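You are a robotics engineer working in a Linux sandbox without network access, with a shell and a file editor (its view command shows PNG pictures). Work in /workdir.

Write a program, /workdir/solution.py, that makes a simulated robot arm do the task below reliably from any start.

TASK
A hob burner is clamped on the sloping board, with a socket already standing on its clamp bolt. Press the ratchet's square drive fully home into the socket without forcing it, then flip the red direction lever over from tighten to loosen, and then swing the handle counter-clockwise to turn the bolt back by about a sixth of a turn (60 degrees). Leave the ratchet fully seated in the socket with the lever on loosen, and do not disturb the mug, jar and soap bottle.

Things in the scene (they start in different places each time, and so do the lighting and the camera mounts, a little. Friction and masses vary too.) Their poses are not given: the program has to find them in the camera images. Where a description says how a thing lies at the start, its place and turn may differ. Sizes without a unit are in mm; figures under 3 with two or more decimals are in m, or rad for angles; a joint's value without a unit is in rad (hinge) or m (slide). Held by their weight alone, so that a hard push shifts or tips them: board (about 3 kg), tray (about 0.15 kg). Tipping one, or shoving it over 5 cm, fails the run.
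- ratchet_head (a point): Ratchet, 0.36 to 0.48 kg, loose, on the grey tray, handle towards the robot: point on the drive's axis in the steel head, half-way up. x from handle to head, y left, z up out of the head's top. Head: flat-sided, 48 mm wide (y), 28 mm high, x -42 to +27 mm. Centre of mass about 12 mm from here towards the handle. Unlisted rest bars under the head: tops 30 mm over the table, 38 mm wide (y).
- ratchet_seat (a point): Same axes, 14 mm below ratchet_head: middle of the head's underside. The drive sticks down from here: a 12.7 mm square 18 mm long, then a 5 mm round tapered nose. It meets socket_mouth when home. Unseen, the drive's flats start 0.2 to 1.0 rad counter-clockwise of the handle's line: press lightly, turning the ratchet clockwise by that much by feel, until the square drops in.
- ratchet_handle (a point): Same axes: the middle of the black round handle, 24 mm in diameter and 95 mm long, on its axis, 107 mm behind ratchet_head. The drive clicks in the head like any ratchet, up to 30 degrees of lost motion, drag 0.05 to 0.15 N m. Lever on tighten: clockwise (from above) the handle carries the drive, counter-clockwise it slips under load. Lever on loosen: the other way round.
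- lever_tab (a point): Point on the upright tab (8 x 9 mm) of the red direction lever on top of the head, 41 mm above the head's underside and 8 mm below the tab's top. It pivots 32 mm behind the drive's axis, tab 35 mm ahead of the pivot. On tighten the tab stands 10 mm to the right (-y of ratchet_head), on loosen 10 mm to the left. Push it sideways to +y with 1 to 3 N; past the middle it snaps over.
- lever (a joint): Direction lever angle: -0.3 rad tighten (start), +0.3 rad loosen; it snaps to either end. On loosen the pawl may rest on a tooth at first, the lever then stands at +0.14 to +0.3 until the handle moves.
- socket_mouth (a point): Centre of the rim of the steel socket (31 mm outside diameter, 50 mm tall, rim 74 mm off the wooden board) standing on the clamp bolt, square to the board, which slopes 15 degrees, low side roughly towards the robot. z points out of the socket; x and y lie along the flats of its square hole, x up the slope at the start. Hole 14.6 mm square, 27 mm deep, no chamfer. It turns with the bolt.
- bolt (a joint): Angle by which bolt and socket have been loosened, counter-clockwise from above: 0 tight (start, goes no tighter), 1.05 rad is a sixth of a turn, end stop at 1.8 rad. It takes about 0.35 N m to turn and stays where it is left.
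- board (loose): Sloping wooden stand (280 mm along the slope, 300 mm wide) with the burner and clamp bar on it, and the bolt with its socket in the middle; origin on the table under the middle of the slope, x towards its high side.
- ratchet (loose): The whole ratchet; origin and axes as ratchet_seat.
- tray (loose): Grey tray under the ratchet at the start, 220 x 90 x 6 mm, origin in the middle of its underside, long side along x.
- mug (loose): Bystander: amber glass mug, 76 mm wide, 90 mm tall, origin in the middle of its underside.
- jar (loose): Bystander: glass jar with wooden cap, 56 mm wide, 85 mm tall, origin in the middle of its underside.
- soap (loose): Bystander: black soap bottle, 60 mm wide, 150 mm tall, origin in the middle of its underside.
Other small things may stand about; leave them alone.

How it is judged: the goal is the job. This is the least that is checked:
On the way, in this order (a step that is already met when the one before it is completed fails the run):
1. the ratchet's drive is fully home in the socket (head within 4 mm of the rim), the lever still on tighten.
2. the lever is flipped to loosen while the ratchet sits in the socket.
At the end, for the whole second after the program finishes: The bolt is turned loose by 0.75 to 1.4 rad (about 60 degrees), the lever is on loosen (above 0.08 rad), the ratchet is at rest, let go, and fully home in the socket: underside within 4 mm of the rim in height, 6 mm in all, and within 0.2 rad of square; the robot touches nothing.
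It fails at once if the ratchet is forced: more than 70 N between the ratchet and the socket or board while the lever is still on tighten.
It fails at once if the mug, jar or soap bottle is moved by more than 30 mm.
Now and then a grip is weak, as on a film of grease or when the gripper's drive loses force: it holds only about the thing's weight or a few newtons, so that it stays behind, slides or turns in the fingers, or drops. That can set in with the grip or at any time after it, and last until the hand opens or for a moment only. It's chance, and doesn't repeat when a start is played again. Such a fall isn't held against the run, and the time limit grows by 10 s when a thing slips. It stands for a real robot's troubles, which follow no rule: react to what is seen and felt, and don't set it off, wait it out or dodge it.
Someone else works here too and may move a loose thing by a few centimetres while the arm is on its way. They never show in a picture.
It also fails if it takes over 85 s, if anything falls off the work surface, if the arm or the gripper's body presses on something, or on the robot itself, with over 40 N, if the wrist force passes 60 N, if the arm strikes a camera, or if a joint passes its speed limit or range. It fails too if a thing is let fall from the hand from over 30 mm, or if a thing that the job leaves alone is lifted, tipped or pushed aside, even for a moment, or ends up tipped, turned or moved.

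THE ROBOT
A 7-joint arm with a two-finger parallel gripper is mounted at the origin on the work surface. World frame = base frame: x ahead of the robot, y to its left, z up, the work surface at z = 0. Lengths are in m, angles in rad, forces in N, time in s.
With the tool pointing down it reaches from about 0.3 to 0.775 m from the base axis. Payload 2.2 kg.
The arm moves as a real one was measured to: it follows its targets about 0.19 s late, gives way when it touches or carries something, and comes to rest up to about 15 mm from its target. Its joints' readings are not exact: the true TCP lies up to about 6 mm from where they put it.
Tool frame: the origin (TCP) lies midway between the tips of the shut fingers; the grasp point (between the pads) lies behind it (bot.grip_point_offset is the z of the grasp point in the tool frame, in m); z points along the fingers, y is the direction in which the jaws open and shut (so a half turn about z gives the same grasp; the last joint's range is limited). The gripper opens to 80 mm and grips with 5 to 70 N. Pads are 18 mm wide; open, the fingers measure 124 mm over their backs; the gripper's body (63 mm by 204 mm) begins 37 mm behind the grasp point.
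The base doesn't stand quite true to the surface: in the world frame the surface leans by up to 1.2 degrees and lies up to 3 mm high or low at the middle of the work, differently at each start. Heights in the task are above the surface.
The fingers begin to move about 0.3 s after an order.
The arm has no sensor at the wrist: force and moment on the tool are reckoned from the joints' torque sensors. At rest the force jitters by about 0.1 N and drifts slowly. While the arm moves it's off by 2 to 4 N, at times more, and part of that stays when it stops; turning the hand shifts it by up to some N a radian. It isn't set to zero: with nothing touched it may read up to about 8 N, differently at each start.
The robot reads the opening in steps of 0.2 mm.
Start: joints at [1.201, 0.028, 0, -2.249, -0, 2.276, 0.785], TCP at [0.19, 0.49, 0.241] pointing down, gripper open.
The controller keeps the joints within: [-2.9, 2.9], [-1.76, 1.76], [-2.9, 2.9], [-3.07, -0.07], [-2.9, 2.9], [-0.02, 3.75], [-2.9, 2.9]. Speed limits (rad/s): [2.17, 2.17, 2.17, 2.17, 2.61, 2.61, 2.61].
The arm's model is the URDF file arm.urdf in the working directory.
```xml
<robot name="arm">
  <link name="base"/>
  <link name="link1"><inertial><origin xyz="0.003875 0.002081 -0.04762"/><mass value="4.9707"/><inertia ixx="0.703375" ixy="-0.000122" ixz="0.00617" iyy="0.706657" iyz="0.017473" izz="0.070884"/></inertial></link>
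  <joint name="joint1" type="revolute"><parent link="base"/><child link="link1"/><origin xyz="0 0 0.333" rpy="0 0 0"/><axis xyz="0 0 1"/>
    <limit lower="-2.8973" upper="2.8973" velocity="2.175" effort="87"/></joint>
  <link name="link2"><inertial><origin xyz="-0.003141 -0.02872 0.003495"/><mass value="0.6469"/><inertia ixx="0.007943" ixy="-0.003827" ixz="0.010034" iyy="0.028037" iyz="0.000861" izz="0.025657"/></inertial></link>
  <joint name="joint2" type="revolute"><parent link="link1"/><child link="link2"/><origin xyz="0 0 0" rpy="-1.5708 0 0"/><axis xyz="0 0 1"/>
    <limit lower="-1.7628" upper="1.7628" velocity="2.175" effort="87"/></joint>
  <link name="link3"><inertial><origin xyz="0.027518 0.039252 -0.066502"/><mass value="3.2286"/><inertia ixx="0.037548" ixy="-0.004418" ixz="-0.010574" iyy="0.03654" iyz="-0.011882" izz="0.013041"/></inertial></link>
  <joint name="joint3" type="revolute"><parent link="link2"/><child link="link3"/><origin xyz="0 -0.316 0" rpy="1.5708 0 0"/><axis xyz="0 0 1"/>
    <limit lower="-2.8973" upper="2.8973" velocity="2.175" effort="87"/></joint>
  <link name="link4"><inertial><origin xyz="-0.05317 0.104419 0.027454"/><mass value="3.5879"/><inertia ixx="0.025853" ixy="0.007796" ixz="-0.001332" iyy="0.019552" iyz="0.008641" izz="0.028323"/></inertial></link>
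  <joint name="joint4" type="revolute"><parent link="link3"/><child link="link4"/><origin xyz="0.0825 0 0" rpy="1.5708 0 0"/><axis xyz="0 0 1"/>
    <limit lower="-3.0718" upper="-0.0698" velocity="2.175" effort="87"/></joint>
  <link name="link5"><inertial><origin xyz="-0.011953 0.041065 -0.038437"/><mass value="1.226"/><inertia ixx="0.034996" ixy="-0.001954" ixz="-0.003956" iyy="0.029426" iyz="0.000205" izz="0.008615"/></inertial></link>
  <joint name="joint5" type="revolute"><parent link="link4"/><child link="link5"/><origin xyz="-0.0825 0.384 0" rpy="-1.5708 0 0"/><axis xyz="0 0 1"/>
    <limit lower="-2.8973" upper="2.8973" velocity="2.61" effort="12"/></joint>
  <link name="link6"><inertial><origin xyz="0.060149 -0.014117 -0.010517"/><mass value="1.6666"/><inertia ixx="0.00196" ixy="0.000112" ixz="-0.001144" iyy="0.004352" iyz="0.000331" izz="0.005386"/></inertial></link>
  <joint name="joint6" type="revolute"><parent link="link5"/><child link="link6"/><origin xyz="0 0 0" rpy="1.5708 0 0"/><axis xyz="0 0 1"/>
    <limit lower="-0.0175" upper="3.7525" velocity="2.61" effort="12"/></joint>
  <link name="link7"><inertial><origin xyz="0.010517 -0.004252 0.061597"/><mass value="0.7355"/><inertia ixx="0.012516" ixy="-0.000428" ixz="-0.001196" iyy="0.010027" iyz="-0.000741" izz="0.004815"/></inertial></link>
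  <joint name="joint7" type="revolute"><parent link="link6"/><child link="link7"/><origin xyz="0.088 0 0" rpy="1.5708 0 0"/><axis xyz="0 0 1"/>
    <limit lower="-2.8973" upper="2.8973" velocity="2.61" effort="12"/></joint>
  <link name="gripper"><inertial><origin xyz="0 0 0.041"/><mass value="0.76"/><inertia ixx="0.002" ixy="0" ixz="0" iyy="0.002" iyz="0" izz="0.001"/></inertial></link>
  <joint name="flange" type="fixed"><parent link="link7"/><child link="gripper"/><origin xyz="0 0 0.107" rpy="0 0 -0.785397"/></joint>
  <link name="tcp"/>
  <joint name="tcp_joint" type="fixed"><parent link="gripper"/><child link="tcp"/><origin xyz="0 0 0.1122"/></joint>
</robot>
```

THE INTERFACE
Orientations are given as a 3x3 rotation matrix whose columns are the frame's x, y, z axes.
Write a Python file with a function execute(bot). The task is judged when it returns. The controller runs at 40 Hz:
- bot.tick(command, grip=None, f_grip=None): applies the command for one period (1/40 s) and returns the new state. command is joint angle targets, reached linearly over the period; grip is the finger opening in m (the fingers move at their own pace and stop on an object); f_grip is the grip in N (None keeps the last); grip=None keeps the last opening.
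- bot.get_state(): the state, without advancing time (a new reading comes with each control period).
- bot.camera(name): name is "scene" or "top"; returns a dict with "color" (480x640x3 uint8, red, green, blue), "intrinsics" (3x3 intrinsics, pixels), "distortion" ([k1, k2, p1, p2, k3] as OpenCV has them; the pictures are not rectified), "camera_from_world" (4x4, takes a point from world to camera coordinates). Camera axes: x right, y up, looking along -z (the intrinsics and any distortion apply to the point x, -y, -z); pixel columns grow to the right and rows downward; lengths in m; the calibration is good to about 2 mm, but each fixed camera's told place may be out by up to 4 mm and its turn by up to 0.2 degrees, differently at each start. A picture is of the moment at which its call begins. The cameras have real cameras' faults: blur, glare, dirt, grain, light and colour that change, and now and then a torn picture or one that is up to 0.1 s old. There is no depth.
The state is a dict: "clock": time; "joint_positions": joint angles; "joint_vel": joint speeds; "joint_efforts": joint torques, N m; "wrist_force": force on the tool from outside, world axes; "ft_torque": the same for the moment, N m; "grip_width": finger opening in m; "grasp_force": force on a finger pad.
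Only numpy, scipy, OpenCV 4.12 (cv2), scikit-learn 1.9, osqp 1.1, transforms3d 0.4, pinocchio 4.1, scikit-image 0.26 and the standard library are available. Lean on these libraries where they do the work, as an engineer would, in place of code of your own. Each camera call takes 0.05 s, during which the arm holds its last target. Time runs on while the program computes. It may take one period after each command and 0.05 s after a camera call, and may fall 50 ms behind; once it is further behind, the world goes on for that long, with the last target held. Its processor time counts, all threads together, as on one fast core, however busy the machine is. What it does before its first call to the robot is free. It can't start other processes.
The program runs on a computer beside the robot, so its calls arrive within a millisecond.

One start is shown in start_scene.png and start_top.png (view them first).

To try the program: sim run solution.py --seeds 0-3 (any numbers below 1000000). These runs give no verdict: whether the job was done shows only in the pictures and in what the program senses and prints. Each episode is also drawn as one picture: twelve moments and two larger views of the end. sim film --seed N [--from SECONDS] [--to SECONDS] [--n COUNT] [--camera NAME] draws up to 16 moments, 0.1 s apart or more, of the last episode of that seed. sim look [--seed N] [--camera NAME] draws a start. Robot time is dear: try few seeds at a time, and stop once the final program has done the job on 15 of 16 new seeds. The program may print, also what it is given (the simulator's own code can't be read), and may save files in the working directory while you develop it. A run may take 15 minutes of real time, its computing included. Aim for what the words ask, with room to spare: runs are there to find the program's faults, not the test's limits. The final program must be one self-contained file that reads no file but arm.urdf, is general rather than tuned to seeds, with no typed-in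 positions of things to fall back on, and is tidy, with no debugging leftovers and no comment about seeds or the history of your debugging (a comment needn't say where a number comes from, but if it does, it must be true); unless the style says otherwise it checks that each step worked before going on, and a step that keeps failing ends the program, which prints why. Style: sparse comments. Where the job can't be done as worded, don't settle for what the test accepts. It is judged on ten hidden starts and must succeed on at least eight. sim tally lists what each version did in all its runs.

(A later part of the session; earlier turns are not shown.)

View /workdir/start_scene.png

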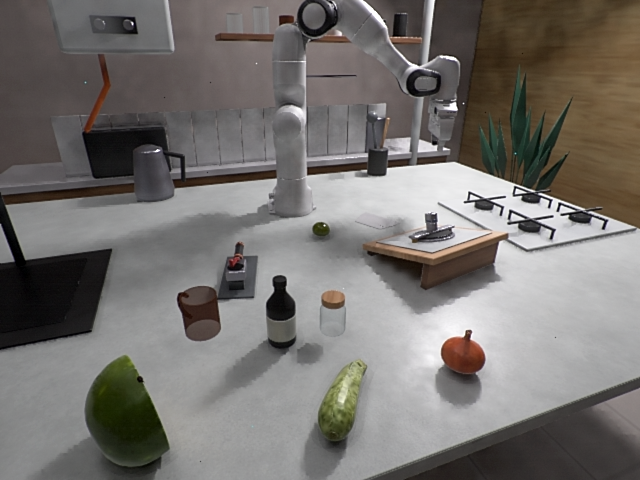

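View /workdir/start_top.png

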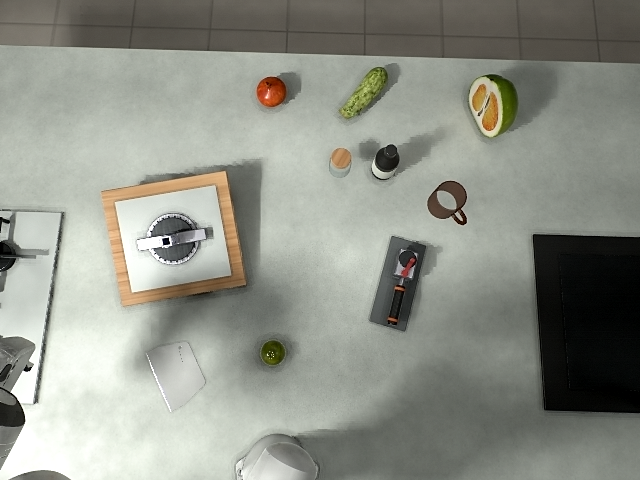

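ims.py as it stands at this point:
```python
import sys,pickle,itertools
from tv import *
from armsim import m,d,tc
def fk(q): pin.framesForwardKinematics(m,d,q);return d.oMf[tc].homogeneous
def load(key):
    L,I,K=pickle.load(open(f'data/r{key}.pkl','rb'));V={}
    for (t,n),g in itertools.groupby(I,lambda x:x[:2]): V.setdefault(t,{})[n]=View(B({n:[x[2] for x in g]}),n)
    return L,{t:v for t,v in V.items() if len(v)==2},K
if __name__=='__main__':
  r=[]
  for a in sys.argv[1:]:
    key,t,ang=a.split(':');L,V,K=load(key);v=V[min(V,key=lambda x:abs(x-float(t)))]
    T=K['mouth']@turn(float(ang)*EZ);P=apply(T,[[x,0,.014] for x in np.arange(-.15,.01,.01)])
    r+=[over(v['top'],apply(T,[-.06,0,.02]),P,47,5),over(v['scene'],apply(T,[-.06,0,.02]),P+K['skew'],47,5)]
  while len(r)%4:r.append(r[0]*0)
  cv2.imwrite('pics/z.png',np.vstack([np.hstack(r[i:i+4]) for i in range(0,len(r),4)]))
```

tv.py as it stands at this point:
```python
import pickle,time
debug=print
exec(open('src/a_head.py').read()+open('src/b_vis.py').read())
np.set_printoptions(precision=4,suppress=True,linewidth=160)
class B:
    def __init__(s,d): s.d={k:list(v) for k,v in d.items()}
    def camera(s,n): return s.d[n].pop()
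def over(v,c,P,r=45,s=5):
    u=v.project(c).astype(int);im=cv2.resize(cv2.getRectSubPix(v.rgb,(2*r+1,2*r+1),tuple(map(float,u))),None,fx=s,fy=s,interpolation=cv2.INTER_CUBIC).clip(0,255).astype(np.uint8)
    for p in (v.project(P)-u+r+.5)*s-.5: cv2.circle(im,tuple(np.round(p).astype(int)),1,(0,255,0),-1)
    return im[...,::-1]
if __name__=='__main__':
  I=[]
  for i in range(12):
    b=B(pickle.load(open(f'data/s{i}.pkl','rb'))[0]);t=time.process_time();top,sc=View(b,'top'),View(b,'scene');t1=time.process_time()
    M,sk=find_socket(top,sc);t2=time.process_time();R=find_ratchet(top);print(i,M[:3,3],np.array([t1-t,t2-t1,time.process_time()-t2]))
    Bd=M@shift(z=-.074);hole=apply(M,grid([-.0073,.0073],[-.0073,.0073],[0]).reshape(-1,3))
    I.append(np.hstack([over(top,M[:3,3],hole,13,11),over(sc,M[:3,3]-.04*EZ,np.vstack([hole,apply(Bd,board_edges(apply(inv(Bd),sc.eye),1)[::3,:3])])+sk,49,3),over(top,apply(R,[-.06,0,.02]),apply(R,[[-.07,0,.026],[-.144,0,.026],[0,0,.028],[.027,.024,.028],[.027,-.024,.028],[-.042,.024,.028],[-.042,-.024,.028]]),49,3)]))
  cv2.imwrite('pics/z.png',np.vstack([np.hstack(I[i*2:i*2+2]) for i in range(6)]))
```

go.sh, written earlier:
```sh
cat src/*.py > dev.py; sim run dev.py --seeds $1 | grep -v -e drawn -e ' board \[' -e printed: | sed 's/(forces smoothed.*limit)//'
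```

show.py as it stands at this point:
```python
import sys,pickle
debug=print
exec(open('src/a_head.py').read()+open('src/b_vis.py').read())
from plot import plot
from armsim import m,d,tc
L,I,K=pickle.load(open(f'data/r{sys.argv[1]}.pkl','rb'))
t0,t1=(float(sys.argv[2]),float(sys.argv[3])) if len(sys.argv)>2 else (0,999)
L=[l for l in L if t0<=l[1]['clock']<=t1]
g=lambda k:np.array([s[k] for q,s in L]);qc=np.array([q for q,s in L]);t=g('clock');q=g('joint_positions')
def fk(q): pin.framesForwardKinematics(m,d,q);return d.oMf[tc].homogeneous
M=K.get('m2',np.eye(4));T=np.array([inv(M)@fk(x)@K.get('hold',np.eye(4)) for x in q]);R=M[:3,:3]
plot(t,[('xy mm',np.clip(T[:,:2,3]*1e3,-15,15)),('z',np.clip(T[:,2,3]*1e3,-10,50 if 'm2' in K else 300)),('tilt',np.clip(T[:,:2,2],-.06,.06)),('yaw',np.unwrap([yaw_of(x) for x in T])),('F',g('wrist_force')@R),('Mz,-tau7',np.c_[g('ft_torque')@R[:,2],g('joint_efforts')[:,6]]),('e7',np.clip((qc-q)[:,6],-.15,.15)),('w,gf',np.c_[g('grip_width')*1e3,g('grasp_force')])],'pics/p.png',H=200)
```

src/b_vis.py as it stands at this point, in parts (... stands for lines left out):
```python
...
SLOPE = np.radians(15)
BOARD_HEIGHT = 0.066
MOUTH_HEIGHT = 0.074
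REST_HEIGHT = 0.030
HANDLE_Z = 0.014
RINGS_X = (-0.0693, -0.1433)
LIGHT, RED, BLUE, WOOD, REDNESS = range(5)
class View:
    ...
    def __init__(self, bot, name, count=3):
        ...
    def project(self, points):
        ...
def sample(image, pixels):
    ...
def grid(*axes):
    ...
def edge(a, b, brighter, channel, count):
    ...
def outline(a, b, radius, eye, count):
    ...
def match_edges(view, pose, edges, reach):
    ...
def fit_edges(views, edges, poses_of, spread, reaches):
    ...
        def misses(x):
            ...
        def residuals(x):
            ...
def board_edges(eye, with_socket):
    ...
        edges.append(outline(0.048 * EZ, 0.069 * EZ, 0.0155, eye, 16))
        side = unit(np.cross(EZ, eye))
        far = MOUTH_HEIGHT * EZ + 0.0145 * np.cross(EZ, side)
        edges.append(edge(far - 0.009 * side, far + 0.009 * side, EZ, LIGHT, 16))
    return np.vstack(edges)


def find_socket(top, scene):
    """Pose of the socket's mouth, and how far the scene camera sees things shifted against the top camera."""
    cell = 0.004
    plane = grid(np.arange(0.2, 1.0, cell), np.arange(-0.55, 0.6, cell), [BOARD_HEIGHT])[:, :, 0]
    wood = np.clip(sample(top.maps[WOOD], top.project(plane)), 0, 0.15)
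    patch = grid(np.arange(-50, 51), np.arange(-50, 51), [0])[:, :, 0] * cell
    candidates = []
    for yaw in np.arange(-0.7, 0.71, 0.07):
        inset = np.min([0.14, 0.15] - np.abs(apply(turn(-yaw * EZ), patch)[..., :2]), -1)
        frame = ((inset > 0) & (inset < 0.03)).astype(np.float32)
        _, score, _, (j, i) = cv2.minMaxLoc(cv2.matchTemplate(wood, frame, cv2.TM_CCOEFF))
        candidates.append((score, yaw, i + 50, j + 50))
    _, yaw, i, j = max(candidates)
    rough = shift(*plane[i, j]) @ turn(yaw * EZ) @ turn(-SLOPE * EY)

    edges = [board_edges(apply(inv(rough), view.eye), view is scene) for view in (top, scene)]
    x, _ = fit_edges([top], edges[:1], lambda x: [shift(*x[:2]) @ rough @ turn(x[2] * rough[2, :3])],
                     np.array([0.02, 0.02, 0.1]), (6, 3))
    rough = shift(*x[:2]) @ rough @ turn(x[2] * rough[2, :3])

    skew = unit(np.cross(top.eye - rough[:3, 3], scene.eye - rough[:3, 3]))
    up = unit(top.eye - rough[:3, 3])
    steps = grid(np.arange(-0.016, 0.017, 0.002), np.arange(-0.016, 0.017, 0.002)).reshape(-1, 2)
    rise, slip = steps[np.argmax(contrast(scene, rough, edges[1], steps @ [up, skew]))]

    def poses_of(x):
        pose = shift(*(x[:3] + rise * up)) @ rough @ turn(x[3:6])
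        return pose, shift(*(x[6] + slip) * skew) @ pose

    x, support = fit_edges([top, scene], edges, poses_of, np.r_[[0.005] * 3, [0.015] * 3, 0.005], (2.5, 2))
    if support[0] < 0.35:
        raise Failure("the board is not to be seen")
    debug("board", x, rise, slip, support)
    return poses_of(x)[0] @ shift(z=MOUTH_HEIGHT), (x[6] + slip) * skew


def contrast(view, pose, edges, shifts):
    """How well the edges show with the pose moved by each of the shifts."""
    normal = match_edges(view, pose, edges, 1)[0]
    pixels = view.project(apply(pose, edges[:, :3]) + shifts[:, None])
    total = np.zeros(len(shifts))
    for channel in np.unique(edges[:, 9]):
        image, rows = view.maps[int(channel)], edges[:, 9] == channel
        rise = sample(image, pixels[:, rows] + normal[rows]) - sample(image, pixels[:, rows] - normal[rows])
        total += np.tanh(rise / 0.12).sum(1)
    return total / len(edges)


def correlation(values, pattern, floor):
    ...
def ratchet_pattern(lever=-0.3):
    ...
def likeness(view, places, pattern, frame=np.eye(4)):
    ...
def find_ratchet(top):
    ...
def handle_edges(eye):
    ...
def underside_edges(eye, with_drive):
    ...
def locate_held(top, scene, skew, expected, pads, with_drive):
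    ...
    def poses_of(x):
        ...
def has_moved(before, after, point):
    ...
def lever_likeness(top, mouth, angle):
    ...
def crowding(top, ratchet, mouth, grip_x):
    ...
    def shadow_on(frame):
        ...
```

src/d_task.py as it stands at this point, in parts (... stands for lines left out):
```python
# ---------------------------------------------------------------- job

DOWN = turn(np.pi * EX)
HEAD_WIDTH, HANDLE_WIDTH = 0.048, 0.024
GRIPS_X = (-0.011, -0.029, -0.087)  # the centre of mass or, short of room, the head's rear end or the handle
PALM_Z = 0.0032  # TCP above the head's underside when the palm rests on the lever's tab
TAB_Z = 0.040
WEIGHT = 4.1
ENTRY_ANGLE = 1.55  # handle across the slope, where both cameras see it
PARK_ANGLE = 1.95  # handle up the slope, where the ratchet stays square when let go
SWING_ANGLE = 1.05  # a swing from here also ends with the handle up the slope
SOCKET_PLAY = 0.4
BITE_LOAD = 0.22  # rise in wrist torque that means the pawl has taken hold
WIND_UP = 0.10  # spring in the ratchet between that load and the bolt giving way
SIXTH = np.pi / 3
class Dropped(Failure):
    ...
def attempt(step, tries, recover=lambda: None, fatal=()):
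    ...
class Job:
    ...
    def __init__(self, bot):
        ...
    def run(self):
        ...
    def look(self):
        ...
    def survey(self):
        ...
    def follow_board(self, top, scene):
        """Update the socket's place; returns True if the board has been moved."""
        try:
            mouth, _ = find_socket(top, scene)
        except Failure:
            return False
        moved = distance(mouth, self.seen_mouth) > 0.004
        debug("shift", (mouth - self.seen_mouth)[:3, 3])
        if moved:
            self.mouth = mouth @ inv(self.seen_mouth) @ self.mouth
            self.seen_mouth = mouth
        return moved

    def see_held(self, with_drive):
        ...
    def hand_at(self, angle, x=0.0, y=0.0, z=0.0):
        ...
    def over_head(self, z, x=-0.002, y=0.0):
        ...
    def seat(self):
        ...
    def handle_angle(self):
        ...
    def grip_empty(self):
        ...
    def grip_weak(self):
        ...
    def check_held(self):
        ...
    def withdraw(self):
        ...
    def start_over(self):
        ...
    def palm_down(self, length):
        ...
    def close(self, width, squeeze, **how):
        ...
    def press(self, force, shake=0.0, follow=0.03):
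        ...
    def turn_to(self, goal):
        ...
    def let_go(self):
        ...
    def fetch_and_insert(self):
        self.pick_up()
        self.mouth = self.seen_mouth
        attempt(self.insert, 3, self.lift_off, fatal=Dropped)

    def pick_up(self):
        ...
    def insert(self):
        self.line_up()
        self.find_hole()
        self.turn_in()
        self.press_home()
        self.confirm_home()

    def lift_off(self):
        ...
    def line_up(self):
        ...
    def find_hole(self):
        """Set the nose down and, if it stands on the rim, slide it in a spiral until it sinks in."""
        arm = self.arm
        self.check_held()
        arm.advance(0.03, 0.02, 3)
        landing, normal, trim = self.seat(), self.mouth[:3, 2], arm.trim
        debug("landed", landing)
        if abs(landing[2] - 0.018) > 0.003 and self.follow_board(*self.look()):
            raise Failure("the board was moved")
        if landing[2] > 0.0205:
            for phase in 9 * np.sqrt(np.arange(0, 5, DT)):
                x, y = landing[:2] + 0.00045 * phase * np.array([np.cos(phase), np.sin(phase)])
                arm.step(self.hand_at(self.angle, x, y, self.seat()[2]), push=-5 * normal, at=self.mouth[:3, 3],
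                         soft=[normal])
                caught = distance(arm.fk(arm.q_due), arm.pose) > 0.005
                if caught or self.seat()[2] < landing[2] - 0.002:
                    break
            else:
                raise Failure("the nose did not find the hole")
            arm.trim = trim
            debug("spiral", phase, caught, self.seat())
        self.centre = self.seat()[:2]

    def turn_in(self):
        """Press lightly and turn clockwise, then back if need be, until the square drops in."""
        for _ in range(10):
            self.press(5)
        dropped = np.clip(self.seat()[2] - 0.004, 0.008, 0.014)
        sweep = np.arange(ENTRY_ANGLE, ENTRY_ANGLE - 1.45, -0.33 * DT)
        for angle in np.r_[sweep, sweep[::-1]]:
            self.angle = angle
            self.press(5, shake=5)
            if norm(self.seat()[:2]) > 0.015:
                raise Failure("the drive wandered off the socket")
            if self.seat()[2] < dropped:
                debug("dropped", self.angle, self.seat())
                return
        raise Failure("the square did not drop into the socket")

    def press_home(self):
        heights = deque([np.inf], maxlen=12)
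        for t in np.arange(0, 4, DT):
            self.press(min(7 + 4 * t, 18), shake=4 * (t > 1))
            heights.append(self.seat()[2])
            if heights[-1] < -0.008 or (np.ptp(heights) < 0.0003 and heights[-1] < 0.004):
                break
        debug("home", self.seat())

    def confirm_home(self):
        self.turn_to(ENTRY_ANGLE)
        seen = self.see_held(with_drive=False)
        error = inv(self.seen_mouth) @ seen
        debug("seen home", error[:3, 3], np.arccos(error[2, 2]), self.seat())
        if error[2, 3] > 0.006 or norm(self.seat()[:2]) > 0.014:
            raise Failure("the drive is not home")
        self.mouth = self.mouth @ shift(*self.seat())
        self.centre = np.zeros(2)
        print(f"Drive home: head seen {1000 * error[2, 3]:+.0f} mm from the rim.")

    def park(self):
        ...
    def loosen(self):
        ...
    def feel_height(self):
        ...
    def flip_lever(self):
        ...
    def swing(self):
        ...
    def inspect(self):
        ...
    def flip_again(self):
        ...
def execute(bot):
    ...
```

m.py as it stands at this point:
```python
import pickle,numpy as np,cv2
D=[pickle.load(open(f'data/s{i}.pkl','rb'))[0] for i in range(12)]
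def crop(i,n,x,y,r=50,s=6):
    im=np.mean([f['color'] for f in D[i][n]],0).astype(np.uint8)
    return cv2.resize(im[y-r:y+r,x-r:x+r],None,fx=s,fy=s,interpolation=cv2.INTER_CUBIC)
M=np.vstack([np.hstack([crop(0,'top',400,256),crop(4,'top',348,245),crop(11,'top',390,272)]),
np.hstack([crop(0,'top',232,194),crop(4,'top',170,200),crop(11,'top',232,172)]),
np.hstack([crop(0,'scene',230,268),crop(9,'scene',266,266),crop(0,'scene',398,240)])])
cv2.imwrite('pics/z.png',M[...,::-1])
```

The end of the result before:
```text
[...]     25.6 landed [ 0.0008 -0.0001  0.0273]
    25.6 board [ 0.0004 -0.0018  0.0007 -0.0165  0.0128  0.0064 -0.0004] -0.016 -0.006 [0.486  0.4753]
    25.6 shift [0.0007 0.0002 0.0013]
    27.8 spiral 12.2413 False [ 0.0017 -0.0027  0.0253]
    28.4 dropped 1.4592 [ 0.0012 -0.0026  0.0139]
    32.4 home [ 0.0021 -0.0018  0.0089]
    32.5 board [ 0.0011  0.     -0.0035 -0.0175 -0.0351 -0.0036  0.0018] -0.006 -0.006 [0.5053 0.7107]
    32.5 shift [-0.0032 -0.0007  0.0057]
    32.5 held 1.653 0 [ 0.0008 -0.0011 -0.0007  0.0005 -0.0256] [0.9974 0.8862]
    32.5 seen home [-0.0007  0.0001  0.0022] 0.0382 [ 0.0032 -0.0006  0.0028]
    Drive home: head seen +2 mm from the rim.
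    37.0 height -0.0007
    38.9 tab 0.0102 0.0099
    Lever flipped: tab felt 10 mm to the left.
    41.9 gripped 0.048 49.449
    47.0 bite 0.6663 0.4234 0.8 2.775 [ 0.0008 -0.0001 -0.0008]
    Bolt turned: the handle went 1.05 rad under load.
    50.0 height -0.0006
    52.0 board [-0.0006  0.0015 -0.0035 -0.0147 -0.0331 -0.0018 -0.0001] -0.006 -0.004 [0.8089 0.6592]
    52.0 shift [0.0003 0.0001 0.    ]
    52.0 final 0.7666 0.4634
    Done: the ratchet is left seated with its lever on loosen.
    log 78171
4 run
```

```bash
cd /workdir; python - <<'E'
def rep(s,a,b):
    assert a in s,a
    return s.replace(a,b)
s=open('src/b_vis.py').read()
s=rep(s,'''def find_socket(top, scene):
    """Pose of the socket's mouth, and how far the scene camera sees things shifted against the top camera."""
''','''def find_board(top):
    """Pose of the middle of the board's face, supposing a level table."""
''')
a=s.index("    edges = [board_edges(apply(inv(rough)");b=s.index("def contrast")
s=s[:a]+'''    edges = board_edges(apply(inv(rough), top.eye), False)
    x, support = fit_edges([top], [edges], lambda x: [slid(rough, *x)], np.array([0.02, 0.02, 0.1]), (6, 3))
    if support[0] < 0.25:
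        raise Failure("the board is not to be seen")
    return slid(rough, *x)


def slid(pose, x, y, yaw):
    return shift(x, y) @ pose @ turn(yaw * pose[2, :3])


def find_socket(top, scene):
    """Pose of the socket's mouth, and how far the scene camera sees things shifted against the top camera."""
    rough = find_board(top)
    edges = [board_edges(apply(inv(rough), view.eye), view is scene) for view in (top, scene)]
    up = unit(top.eye - rough[:3, 3])
    across = unit(np.cross(up, scene.eye - rough[:3, 3]))
    steps = 0.002 * grid(range(-9, 10), range(-9, 10)).reshape(-1, 2)
    leans = 0.012 * grid(range(-2, 3), range(-3, 4), [0]).reshape(-1, 3)
    scores = np.array([contrast(scene, rough @ turn(lean), edges[1], steps @ [up, across]) for lean in leans])
    i, j = np.unravel_index(np.argmax(scores), scores.shape)
    lean, (rise, skew) = leans[i], steps[j]

    def poses_of(x):
        pose = shift(*(x[:3] + rise * up)) @ rough @ turn(x[3:6] + lean)
        return pose, shift(*(x[6] + skew) * across) @ pose

    x, support = fit_edges([top, scene], edges, poses_of, np.r_[[0.005] * 3, [0.015] * 3, 0.005], (2.5, 2))
    debug("board", x[3:6] + lean, rise, skew, support)
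    if min(support) < 0.3:
        raise Failure("the two cameras do not agree on the board")
    return poses_of(x)[0] @ shift(z=MOUTH_HEIGHT), (x[6] + skew) * across


def refind_socket(top, scene, mouth, skew):
    """Pose of the socket's mouth after the board, now perhaps half hidden, may have slid on the table."""
    before, rough = mouth @ shift(z=-MOUTH_HEIGHT), find_board(top)
    ray = top.eye - rough[:3, 3]
    x, y, _ = (rough - before)[:3, 3] + ray * (before[2, 3] - rough[2, 3]) / ray[2]
    rough = slid(before, x, y, yaw_of(rough) - yaw_of(before))
    edges = [board_edges(apply(inv(rough), view.eye), view is scene) for view in (top, scene)]
    x, support = fit_edges([top, scene], edges, lambda x: [slid(rough, *x), shift(*skew) @ slid(rough, *x)],
                           np.array([0.005, 0.005, 0.02]), (2.5, 2))
    debug("refind", support)
    return slid(rough, *x) @ shift(z=MOUTH_HEIGHT) if min(support) > 0.25 else mouth


'''+s[b:]
open('src/b_vis.py','w').write(s)
s=open('src/d_task.py').read()
s=rep(s,"mouth, _ = find_socket(top, scene)","mouth = refind_socket(top, scene, self.seen_mouth, self.skew)")
s=rep(s,"GRIPS_X = (-0.011, -0.029, -0.087)  # the centre of mass or,","GRIPS_X = (-0.007, -0.029, -0.087)  # near the centre of mass or,")
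s=rep(s,'''        self.turn_in()
        self.press_home()
''','''        self.press_home(self.turn_in())
''')
a=s.index("    def turn_in");b=s.index("    def confirm_home")
s=s[:a]+'''    def turn_in(self):
        """Press lightly and turn clockwise, then back if need be, until the square drops in; returns home's height."""
        for _ in range(12):
            self.press(5)
        level = self.seat()[2]
        if level < 0.004:
            return 0.0
        sweep = np.arange(ENTRY_ANGLE, ENTRY_ANGLE - 1.45, -0.33 * DT)
        loads = deque([0.0], maxlen=4)
        for angle in np.r_[sweep, sweep[::-1]]:
            self.angle = angle
            self.press(5, shake=5)
            loads.append(self.arm.wrist_torque)
            if norm(self.seat()[:2]) > 0.015:
                raise Failure("the drive wandered off the socket")
            against_bolt = min(loads) > 1.0
            if self.seat()[2] < level - 0.009 or against_bolt:
                debug("dropped", level, self.angle, self.seat(), loads[-1])
                return level - DRIVE_LENGTH
        raise Failure("the square did not drop into the socket")

    def press_home(self, home):
        heights = deque([np.inf], maxlen=12)
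        for t in np.arange(0, 3, DT):
            self.press(min(7 + 4 * t, 18), shake=4 * (t > 1))
            heights.append(self.seat()[2] - home)
            if heights[-1] < -0.008 or (np.ptp(heights) < 0.0003 and heights[-1] < 0.002):
                break
        debug("home", self.seat())

'''+s[b:]
s=rep(s,"landing[2] - 0.018","landing[2] - DRIVE_LENGTH");s=rep(s,"landing[2] > 0.0205","landing[2] > DRIVE_LENGTH + 0.0025")
s=rep(s,"TAB_Z = 0.040\n","TAB_Z = 0.040\nDRIVE_LENGTH = 0.018\n");s=rep(s,"error[2, 3] > 0.006","error[2, 3] > 0.007")
s=rep(s,"attempt(self.insert, 3,","attempt(self.insert, 4,")
open('src/d_task.py','w').write(s)
E
cat > tb.py <<'E'
from ims import *
import tv,glob
D=[];tv.debug=lambda *a:D.append(a)
for f in sorted(glob.glob('data/r*.pkl')):
    k=f[6:11];L,V,K=load(k);ts=sorted(V);t0=time.process_time()
    M,sk=find_socket(V[0]['top'],V[0]['scene']);b=D[-1];t0=time.process_time()-t0
    S=np.array([(refind_socket(V[t]['top'],V[t]['scene'],M,sk)-M)[:2,3]*1e3 for t in ts[1:]])
    print(k,b[1][:2],'%.3f %.3f'%b[2:4],np.round(b[4],2),'z %.4f old %.4f t %.2f'%(M[2,3],K['mouth'][2,3],t0),S[-1].round(1),np.ptp(S[-3:],axis=0).round(1))
E
python tb.py
```

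```text
03029 [-0.0247 -0.0165] -0.004 0.012 [0.96 0.73] z 0.1334 old 0.1266 t 0.26 [-0.3  0. ] [0.2 0. ]
04492 [ 0.0013 -0.028 ] -0.012 0.006 [0.99 0.69] z 0.1271 old 0.1271 t 0.27 [-0.3  0.1] [0.6 0.5]
05483 [ 0.0152 -0.005 ] 0.002 -0.002 [0.97 0.7 ] z 0.1387 old 0.1387 t 0.26 [0.2 0.1] [0.1 0.3]
07238 [-0.0148 -0.0013] 0.002 -0.004 [0.99 0.78] z 0.1408 old 0.1409 t 0.26 [0.8 0.3] [1.1 0.4]
08293 [ 0.0007 -0.0232] 0.000 0.000 [0.96 0.85] z 0.1377 old 0.1374 t 0.26 [-12.8  21.3] [0.2 0.1]
11728 [-0.0096  0.0058] -0.006 0.008 [0.96 0.77] z 0.1326 old 0.1323 t 0.25 [40.7 -3.8] [19.   2.4]
14785 [ 0.0096 -0.0135] 0.006 0.004 [0.98 0.8 ] z 0.1423 old 0.1423 t 0.25 [-0.2  0.1] [0.4 0.3]
18972 [ 0.0121 -0.0009] 0.000 0.002 [0.88 0.74] z 0.1392 old 0.1398 t 0.26 [-0.1  0.2] [0.3 0.2]
23765 [ 0.0052 -0.0154] 0.002 0.000 [0.92 0.78] z 0.1383 old 0.1388 t 0.25 [29.8 17. ] [0.4 0.2]
39403 [-0.0096  0.0032] -0.006 0.000 [0.96 0.65] z 0.1316 old 0.1310 t 0.23 [ 8.8 13. ] [0.  0.1]
41377 [ 0.0131 -0.0142] 0.002 0.004 [0.97 0.86] z 0.1388 old 0.1388 t 0.26 [0.7 0.2] [0.8 0.4]
41478 [ 0.0151 -0.0019] -0.002 0.000 [0.98 0.81] z 0.1366 old 0.1366 t 0.26 [ 21.3 -13.4] [19.5 15.1]
46352 [-0.0052  0.0079] 0.002 0.002 [0.98 0.62] z 0.1390 old 0.1392 t 0.28 [ 0.  -0.1] [0.1 0.3]
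52283 [0.0046 0.025 ] -0.006 -0.004 [0.96 0.89] z 0.1317 old 0.1318 t 0.28 [ 0.1 -0.1] [0.2 0.4]
53609 [ 0.0099 -0.0121] 0.004 0.000 [0.98 0.78] z 0.1422 old 0.1422 t 0.27 [16.8 -8.8] [0.3 0.2]
57877 [-0.0174 -0.0037] 0.002 0.004 [0.93 0.74] z 0.1389 old 0.1389 t 0.27 [-0.3 -0.2] [0.1 0.1]
57916 [-0.0189 -0.0146] -0.004 0.000 [0.98 0.81] z 0.1333 old 0.1324 t 0.28 [-20.7  15.6] [0.8 0.2]
59970 [ 0.001  -0.0112] 0.006 -0.002 [0.99 0.85] z 0.1433 old 0.1433 t 0.28 [0.9 0.6] [1.3 0.4]
65284 [-0.007  -0.0097] -0.010 -0.002 [0.98 0.76] z 0.1287 old 0.1287 t 0.26 [0.2 0.2] [0. 0.]
69676 [-0.0135  0.0175] -0.004 0.000 [0.92 0.74] z 0.1329 old 0.1325 t 0.27 [0.6 0.7] [0.9 0.6]
73015 [0.0006 0.0081] 0.002 -0.004 [0.95 0.79] z 0.1404 old 0.1403 t 0.26 [-17.7 -26.9] [0.1 0.2]
73040 [ 0.0045 -0.0008] 0.014 -0.002 [0.96 0.79] z 0.1502 old 0.1501 t 0.27 [-0.1  0.2] [0.4 0.3]
78171 [-0.0135 -0.0301] -0.010 -0.004 [0.99 0.65] z 0.1280 old 0.1219 t 0.26 [0.4 0.2] [0.4 0.2]
78256 [-0.0107  0.0005] 0.004 0.004 [0.94 0.71] z 0.1415 old 0.1417 t 0.27 [-0.   0.2] [1.  0.5]
82361 [-0.0079 -0.0099] -0.004 -0.002 [0.82 0.82] z 0.1326 old 0.1326 t 0.28 [-0.2 -0. ] [0.3 0.1]
82652 [0.0011 0.0052] 0.000 0.006 [0.99 0.77] z 0.1392 old 0.1392 t 0.28 [-0.1  0.1] [0.1 0.1]
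85381 [-0.0091  0.0138] 0.000 -0.002 [0.91 0.86] z 0.1386 old 0.1379 t 0.28 [ 10.6 -20. ] [27.4 11.9]
90106 [-0.0076  0.0056] -0.002 0.002 [0.93 0.79] z 0.1350 old 0.1350 t 0.27 [0.6 0. ] [0.6 0.3]
92626 [-0.0118 -0.0043] 0.000 -0.002 [0.91 0.91] z 0.1372 old 0.1372 t 0.27 [-0.2 -0.1] [0.2 0.4]
```

```bash
cd /workdir; cat > build.py <<'E'
import re
s=''.join(open(f'src/{n}.py').read() for n in ('a_head','b_vis','c_arm','d_task'))
open('solution.py','w').write(re.sub(r'(?m)^ *(debug\(|KEEP\.).*\n','',s))
E
python build.py; sh go.sh 109-112 | grep -v -e refind -e 'Lever f' -e 'Drive h' -e 'Bolt t'
```

```text
seed 109: ran (36.6 s, 0.53 s of it while the program computed)
  peaks : {'wrist_N': 12.49, 'joint_speed': 0.74}
    0.0 crowd [0. 0. 0.]
    6.2 underside 0.0366
    7.3 gripped 0.048 69.0331
    10.5 held 1.8787 0 [ 0.0014  0.0004  0.0023 -0.0209  0.0115] [1.     0.9798]
    10.5 offset [-0.0057 -0.0059 -0.0016] [-0.     -0.0209  0.0115]
    12.5 landed [ 0.0007 -0.0006  0.0178]
    14.0 dropped 0.0176 1.1622 [-0.0004 -0.0006  0.0077] 0.2122
    14.5 home [ 0.     -0.0007  0.0003]
    15.2 held 1.7285 0 [ 0.0013 -0.0031 -0.0004 -0.0104 -0.0444] [0.9667 0.8391]
    15.2 seen home [-0.003   0.001  -0.0001] 0.0105 [-0.0011 -0.0002  0.0003]
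    19.6 height -0.0021
    21.6 tab 0.0102 0.0099
    24.6 gripped 0.0477 49.8382
    29.6 bite 0.6414 0.4321 0.7994 2.75 [-0.0017 -0.0016  0.0001]
    32.6 height -0.0013
    34.9 final 0.8064 0.5103
    Done: the ratchet is left seated with its lever on loosen.
    log 03029
seed 110: ran (38.93 s, 0.57 s of it while the program computed)
  peaks : {'wrist_N': 10.84, 'joint_speed': 0.74}
    0.0 crowd [0. 0. 0.]
    6.5 underside 0.0301
    7.6 gripped 0.048 68.9134
    10.8 held 1.8246 0 [ 0.0019  0.0025  0.002  -0.0306  0.0172] [1.     0.9344]
    10.8 offset [-0.0078  0.0106 -0.0114] [ 0.     -0.0306  0.0172]
    12.6 landed [0.0008 0.     0.02  ]
    15.6 dropped 0.0198 0.6672 [-0.0014  0.0004  0.0103] 0.2443
    16.1 home [-0.0019 -0.0003  0.002 ]
    17.6 held 1.4911 0 [-0.0008 -0.      0.0013 -0.0121 -0.0231] [0.9167 0.9392]
    17.6 seen home [-0.0042  0.      0.0007] 0.0132 [ 0.0008 -0.0016  0.0019]
    22.0 height -0.0001
    23.9 tab 0.0102 0.009
    26.9 gripped 0.0477 49.5702
    31.9 bite 0.6286 0.4198 0.8032 2.7375 [0.0044 0.0016 0.0012]
    34.9 height 0.0
    37.2 final 0.7654 0.4828
    Done: the ratchet is left seated with its lever on loosen.
    log 04492
seed 111: ran (38.46 s, 0.78 s of it while the program computed)
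  peaks : {'wrist_N': 11.06, 'joint_speed': 0.74}
    0.0 crowd [0.2036 0.0855 0.    ]
    7.0 gripped 0.0229 67.8857
    10.1 held 1.0894 0.5 [ 0.0022  0.0055  0.0033 -0.0482  0.0434] [0.5241 0.7911]
    10.1 offset [-0.0031 -0.0056  0.0034] [0.0022 0.0518 0.0433]
    12.5 landed [0.0006 0.0008 0.0116]
    14.0 dropped 0.0085 1.2695 [ 0.0003  0.001  -0.0011] 0.3209
    15.2 home [-0.0005 -0.0011 -0.0075]
    15.7 held 0.7871 0.5 [-0.0002  0.0026  0.0043 -0.0455  0.0331] [0.2414 0.7713]
    15.7 seen home [-0.0093 -0.001  -0.0016] 0.0452 [-0.0017 -0.0006 -0.0059]
    21.3 height 0.0073
    23.2 tab 0.0098 0.0089
    26.2 gripped 0.0477 49.8788
    31.3 bite 0.6788 0.4279 0.7942 2.7875 [-0.0009 -0.0015  0.0007]
    34.3 height -0.0013
    36.8 final 0.803 0.517
    Done: the ratchet is left seated with its lever on loosen.
    log 57877
seed 112: ran (38.93 s, 0.58 s of it while the program computed)
  peaks : {'wrist_N': 12.39, 'joint_speed': 0.74}
    0.0 crowd [0. 0. 0.]
    6.4 underside 0.0302
    7.5 gripped 0.0477 69.2632
    10.7 held 1.7269 0 [ 0.0001 -0.0031  0.0059 -0.0642 -0.0343] [1.    0.961]
    10.7 offset [-0.002   0.0048 -0.0057] [ 0.     -0.0642 -0.0343]
    12.6 landed [ 0.001  -0.0004  0.0186]
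    15.5 dropped 0.0184 0.6755 [ 0.0021 -0.0022  0.0093] 0.2384
    16.1 home [ 0.0018 -0.002   0.0007]
    17.6 held 1.6958 0 [ 0.0014 -0.0041 -0.0004 -0.009  -0.0619] [1.     0.9304]
    17.6 seen home [ 0.0001 -0.0007  0.0002] 0.0104 [ 0.001  -0.002   0.0006]
    22.2 height -0.0045
    24.1 tab 0.0102 0.0103
    27.1 gripped 0.0477 49.8967
    32.2 bite 0.6533 0.4224 0.7972 2.7625 [ 0.     -0.0002  0.0001]
    35.2 height -0.0012
    37.2 final 0.7532 0.4572
    Done: the ratchet is left seated with its lever on loosen.
    log 78171
4 run
```

```bash
cd /workdir; for r in 200-207 208-215; do sim run solution.py --seeds $r | sed 's/(forces smoothed.*limit)//' | grep -v -e drawn -e printed; done; python - <<'E'
import cv2,numpy as np,glob
A=[]
for s in range(200,216):
    im=cv2.imread(glob.glob(f'pics/film_*_{s}.png')[-1])
    a=np.hstack([im[735:975,120:470],cv2.resize(im[835:955,910:1050],None,fx=2,fy=2,interpolation=cv2.INTER_CUBIC)]);cv2.putText(a,str(s),(3,20),0,.6,(0,0,255),2);A.append(a)
A+=[A[0]*0]*2
cv2.imwrite('pics/z.png',np.vstack([np.hstack(A[i:i+3]) for i in range(0,18,3)]))
E
sim tally | tail -2
```

View /workdir/pics/z.png

```text
seed 200: ran (51.19 s, 0.77 s of it while the program computed)
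  peaks : {'wrist_N': 11.42, 'joint_speed': 0.69}
    Trying again: the grip gave way in lifting.
    Drive home: head seen -0 mm from the rim.
    Lever flipped: tab felt 10 mm to the left.
    Bolt turned: the handle went 1.05 rad under load.
    Done: the ratchet is left seated with its lever on loosen.
seed 201: ran (48.67 s, 0.69 s of it while the program computed)
  peaks : {'wrist_N': 11.69, 'joint_speed': 0.75}
    Trying again: the grip gave way in lifting.
    Drive home: head seen -2 mm from the rim.
    Lever flipped: tab felt 10 mm to the left.
    Bolt turned: the handle went 1.05 rad under load.
    Done: the ratchet is left seated with its lever on loosen.
seed 202: ran (38.95 s, 0.72 s of it while the program computed)
  peaks : {'wrist_N': 10.42, 'joint_speed': 0.74}
    Drive home: head seen -2 mm from the rim.
    Lever flipped: tab felt 9 mm to the left.
    Bolt turned: the handle went 1.05 rad under load.
    Done: the ratchet is left seated with its lever on loosen.
seed 203: ran (43.38 s, 0.97 s of it while the program computed)
  peaks : {'wrist_N': 10.49, 'joint_speed': 0.74}; upsets: ['board was moved 23 mm at 10.4 s']
    Trying again: the board was moved.
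    Drive home: head seen +1 mm from the rim.
    Lever flipped: tab felt 9 mm to the left.
    Bolt turned: the handle went 1.05 rad under load.
    Done: the ratchet is left seated with its lever on loosen.
seed 204: ran (36.71 s, 0.48 s of it while the program computed)
  peaks : {'wrist_N': 12.66, 'joint_speed': 0.74}
    Drive home: head seen -1 mm from the rim.
    Lever flipped: tab felt 10 mm to the left.
    Bolt turned: the handle went 1.05 rad under load.
    Done: the ratchet is left seated with its lever on loosen.
seed 205: ran (51.48 s, 0.71 s of it while the program computed)
  peaks : {'wrist_N': 10.66, 'joint_speed': 0.74}; upsets: ['board was moved 21 mm at 22.3 s']
    Trying again: the grip gave way in lifting.
    Drive home: head seen +1 mm from the rim.
    Lever flipped: tab felt 10 mm to the left.
    Bolt turned: the handle went 1.05 rad under load.
    Done: the ratchet is left seated with its lever on loosen.
seed 206: ran (36.55 s, 0.42 s of it while the program computed)
  peaks : {'wrist_N': 11.09, 'joint_speed': 0.7}; upsets: ['board was moved 22 mm at 9.7 s']
    Drive home: head seen -1 mm from the rim.
    Lever flipped: tab felt 10 mm to the left.
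    Bolt turned: the handle went 1.05 rad under load.
    Done: the ratchet is left seated with its lever on loosen.
seed 207: ran (38.01 s, 0.71 s of it while the program computed)
  peaks : {'wrist_N': 8.38, 'joint_speed': 0.74}; upsets: ['board was moved 16 mm at 9.1 s']
    Drive home: head seen -3 mm from the rim.
    Lever flipped: tab felt 10 mm to the left.
    Bolt turned: the handle went 1.05 rad under load.
    Done: the ratchet is left seated with its lever on loosen.
8 run
seed 208: ran (36.33 s, 0.51 s of it while the program computed)
  peaks : {'wrist_N': 8.82, 'joint_speed': 0.7}
    Drive home: head seen -1 mm from the rim.
    Lever flipped: tab felt 10 mm to the left.
    Bolt turned: the handle went 1.05 rad under load.
    Done: the ratchet is left seated with its lever on loosen.
seed 209: ran (36.39 s, 0.42 s of it while the program computed)
  peaks : {'wrist_N': 11.54, 'joint_speed': 0.74}
    Drive home: head seen -3 mm from the rim.
    Lever flipped: tab felt 10 mm to the left.
    Bolt turned: the handle went 1.05 rad under load.
    Done: the ratchet is left seated with its lever on loosen.
seed 210: ran (39.94 s, 0.39 s of it while the program computed)
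  peaks : {'wrist_N': 11.13, 'joint_speed': 0.74}; upsets: ['board was moved 23 mm at 10.4 s']
    Drive home: head seen -1 mm from the rim.
    Lever flipped: tab felt 10 mm to the left.
    Bolt turned: the handle went 1.05 rad under load.
    Done: the ratchet is left seated with its lever on loosen.
seed 211: ran (38.73 s, 0.46 s of it while the program computed)
  peaks : {'wrist_N': 11.71, 'joint_speed': 0.69}; upsets: ['board was moved 22 mm at 9.4 s']
    Drive home: head seen -1 mm from the rim.
    Lever flipped: tab felt 10 mm to the left.
    Bolt turned: the handle went 1.05 rad under load.
    Done: the ratchet is left seated with its lever on loosen.
seed 212: ran (36.64 s, 0.49 s of it while the program computed)
  peaks : {'wrist_N': 13.74, 'joint_speed': 0.73}
    Drive home: head seen +2 mm from the rim.
    Lever flipped: tab felt 10 mm to the left.
    Bolt turned: the handle went 1.05 rad under load.
    Done: the ratchet is left seated with its lever on loosen.
seed 213: ran (35.65 s, 0.5 s of it while the program computed)
  peaks : {'wrist_N': 11.86, 'joint_speed': 0.74}
    Drive home: head seen -1 mm from the rim.
    Lever flipped: tab felt 10 mm to the left.
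    Bolt turned: the handle went 1.05 rad under load.
    Done: the ratchet is left seated with its lever on loosen.
seed 214: ran (37.32 s, 0.42 s of it while the program computed)
  peaks : {'wrist_N': 11.01, 'joint_speed': 0.68}; upsets: ['board was moved 24 mm at 1.7 s']
    Drive home: head seen +3 mm from the rim.
    Lever flipped: tab felt 10 mm to the left.
    Bolt turned: the handle went 1.05 rad under load.
    Done: the ratchet is left seated with its lever on loosen.
seed 215: ran (39.75 s, 0.45 s of it while the program computed)
  peaks : {'wrist_N': 11.17, 'joint_speed': 0.74}; upsets: ['board was moved 25 mm at 10.1 s']
    Drive home: head seen +2 mm from the rim.
    Lever flipped: tab felt 10 mm to the left.
    Bolt turned: the handle went 1.05 rad under load.
    Done: the ratchet is left seated with its lever on loosen.
8 run
version 12, dev.py: 4 runs, on seeds 109-112; peak wrist force 12 N, highest fall 0 mm, largest shift of a thing to be left alone 0 mm
version 13, solution.py as it stands: 16 runs, on seeds 200-215; peak wrist force 14 N, highest fall 0 mm, largest shift of a thing to be left alone 0 mm
```

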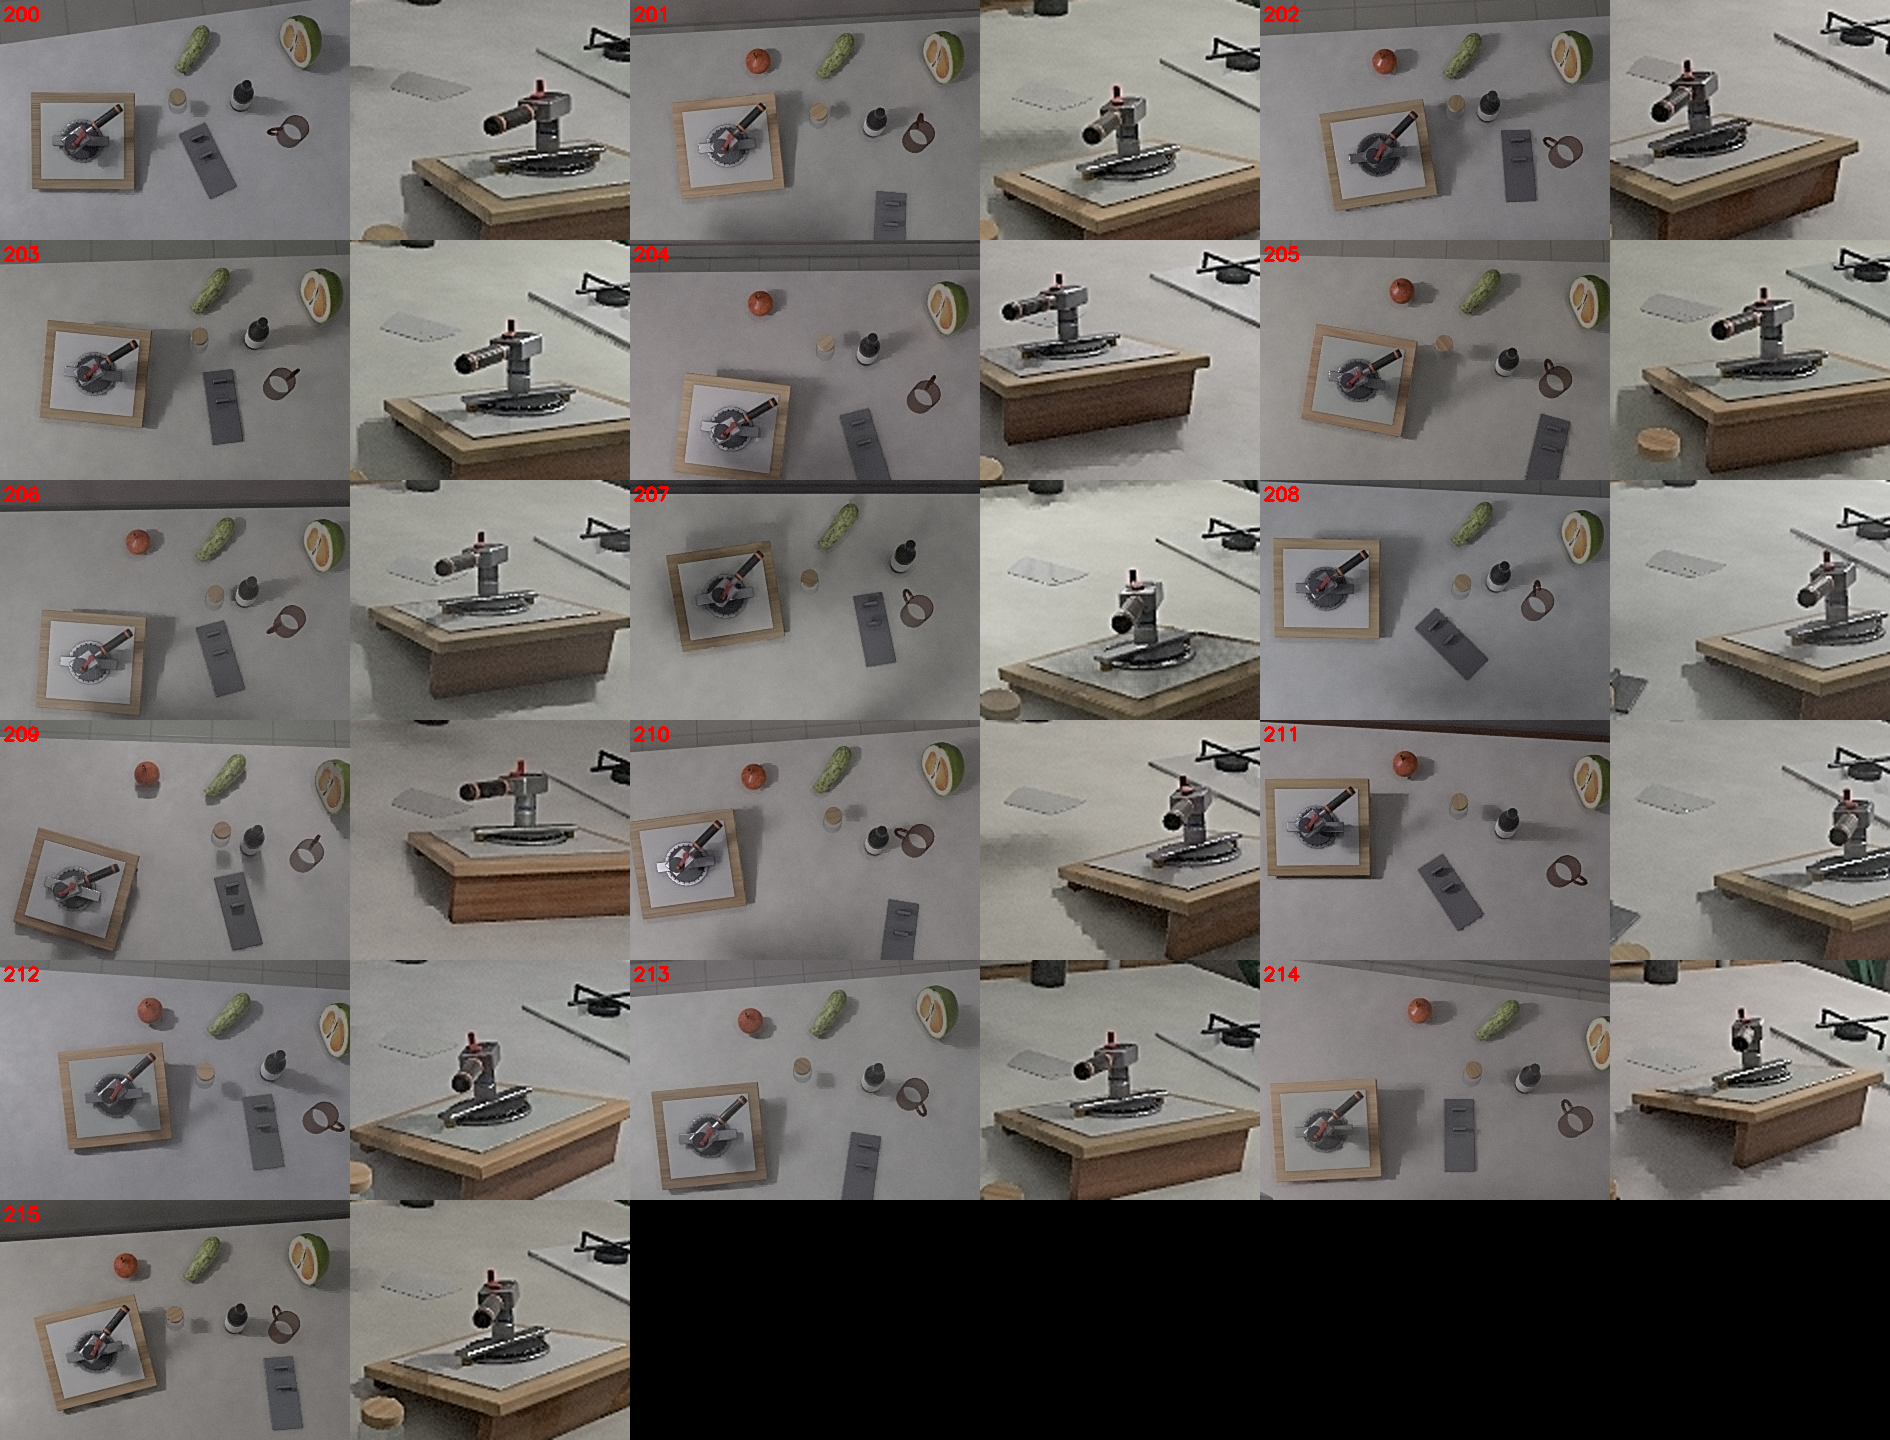

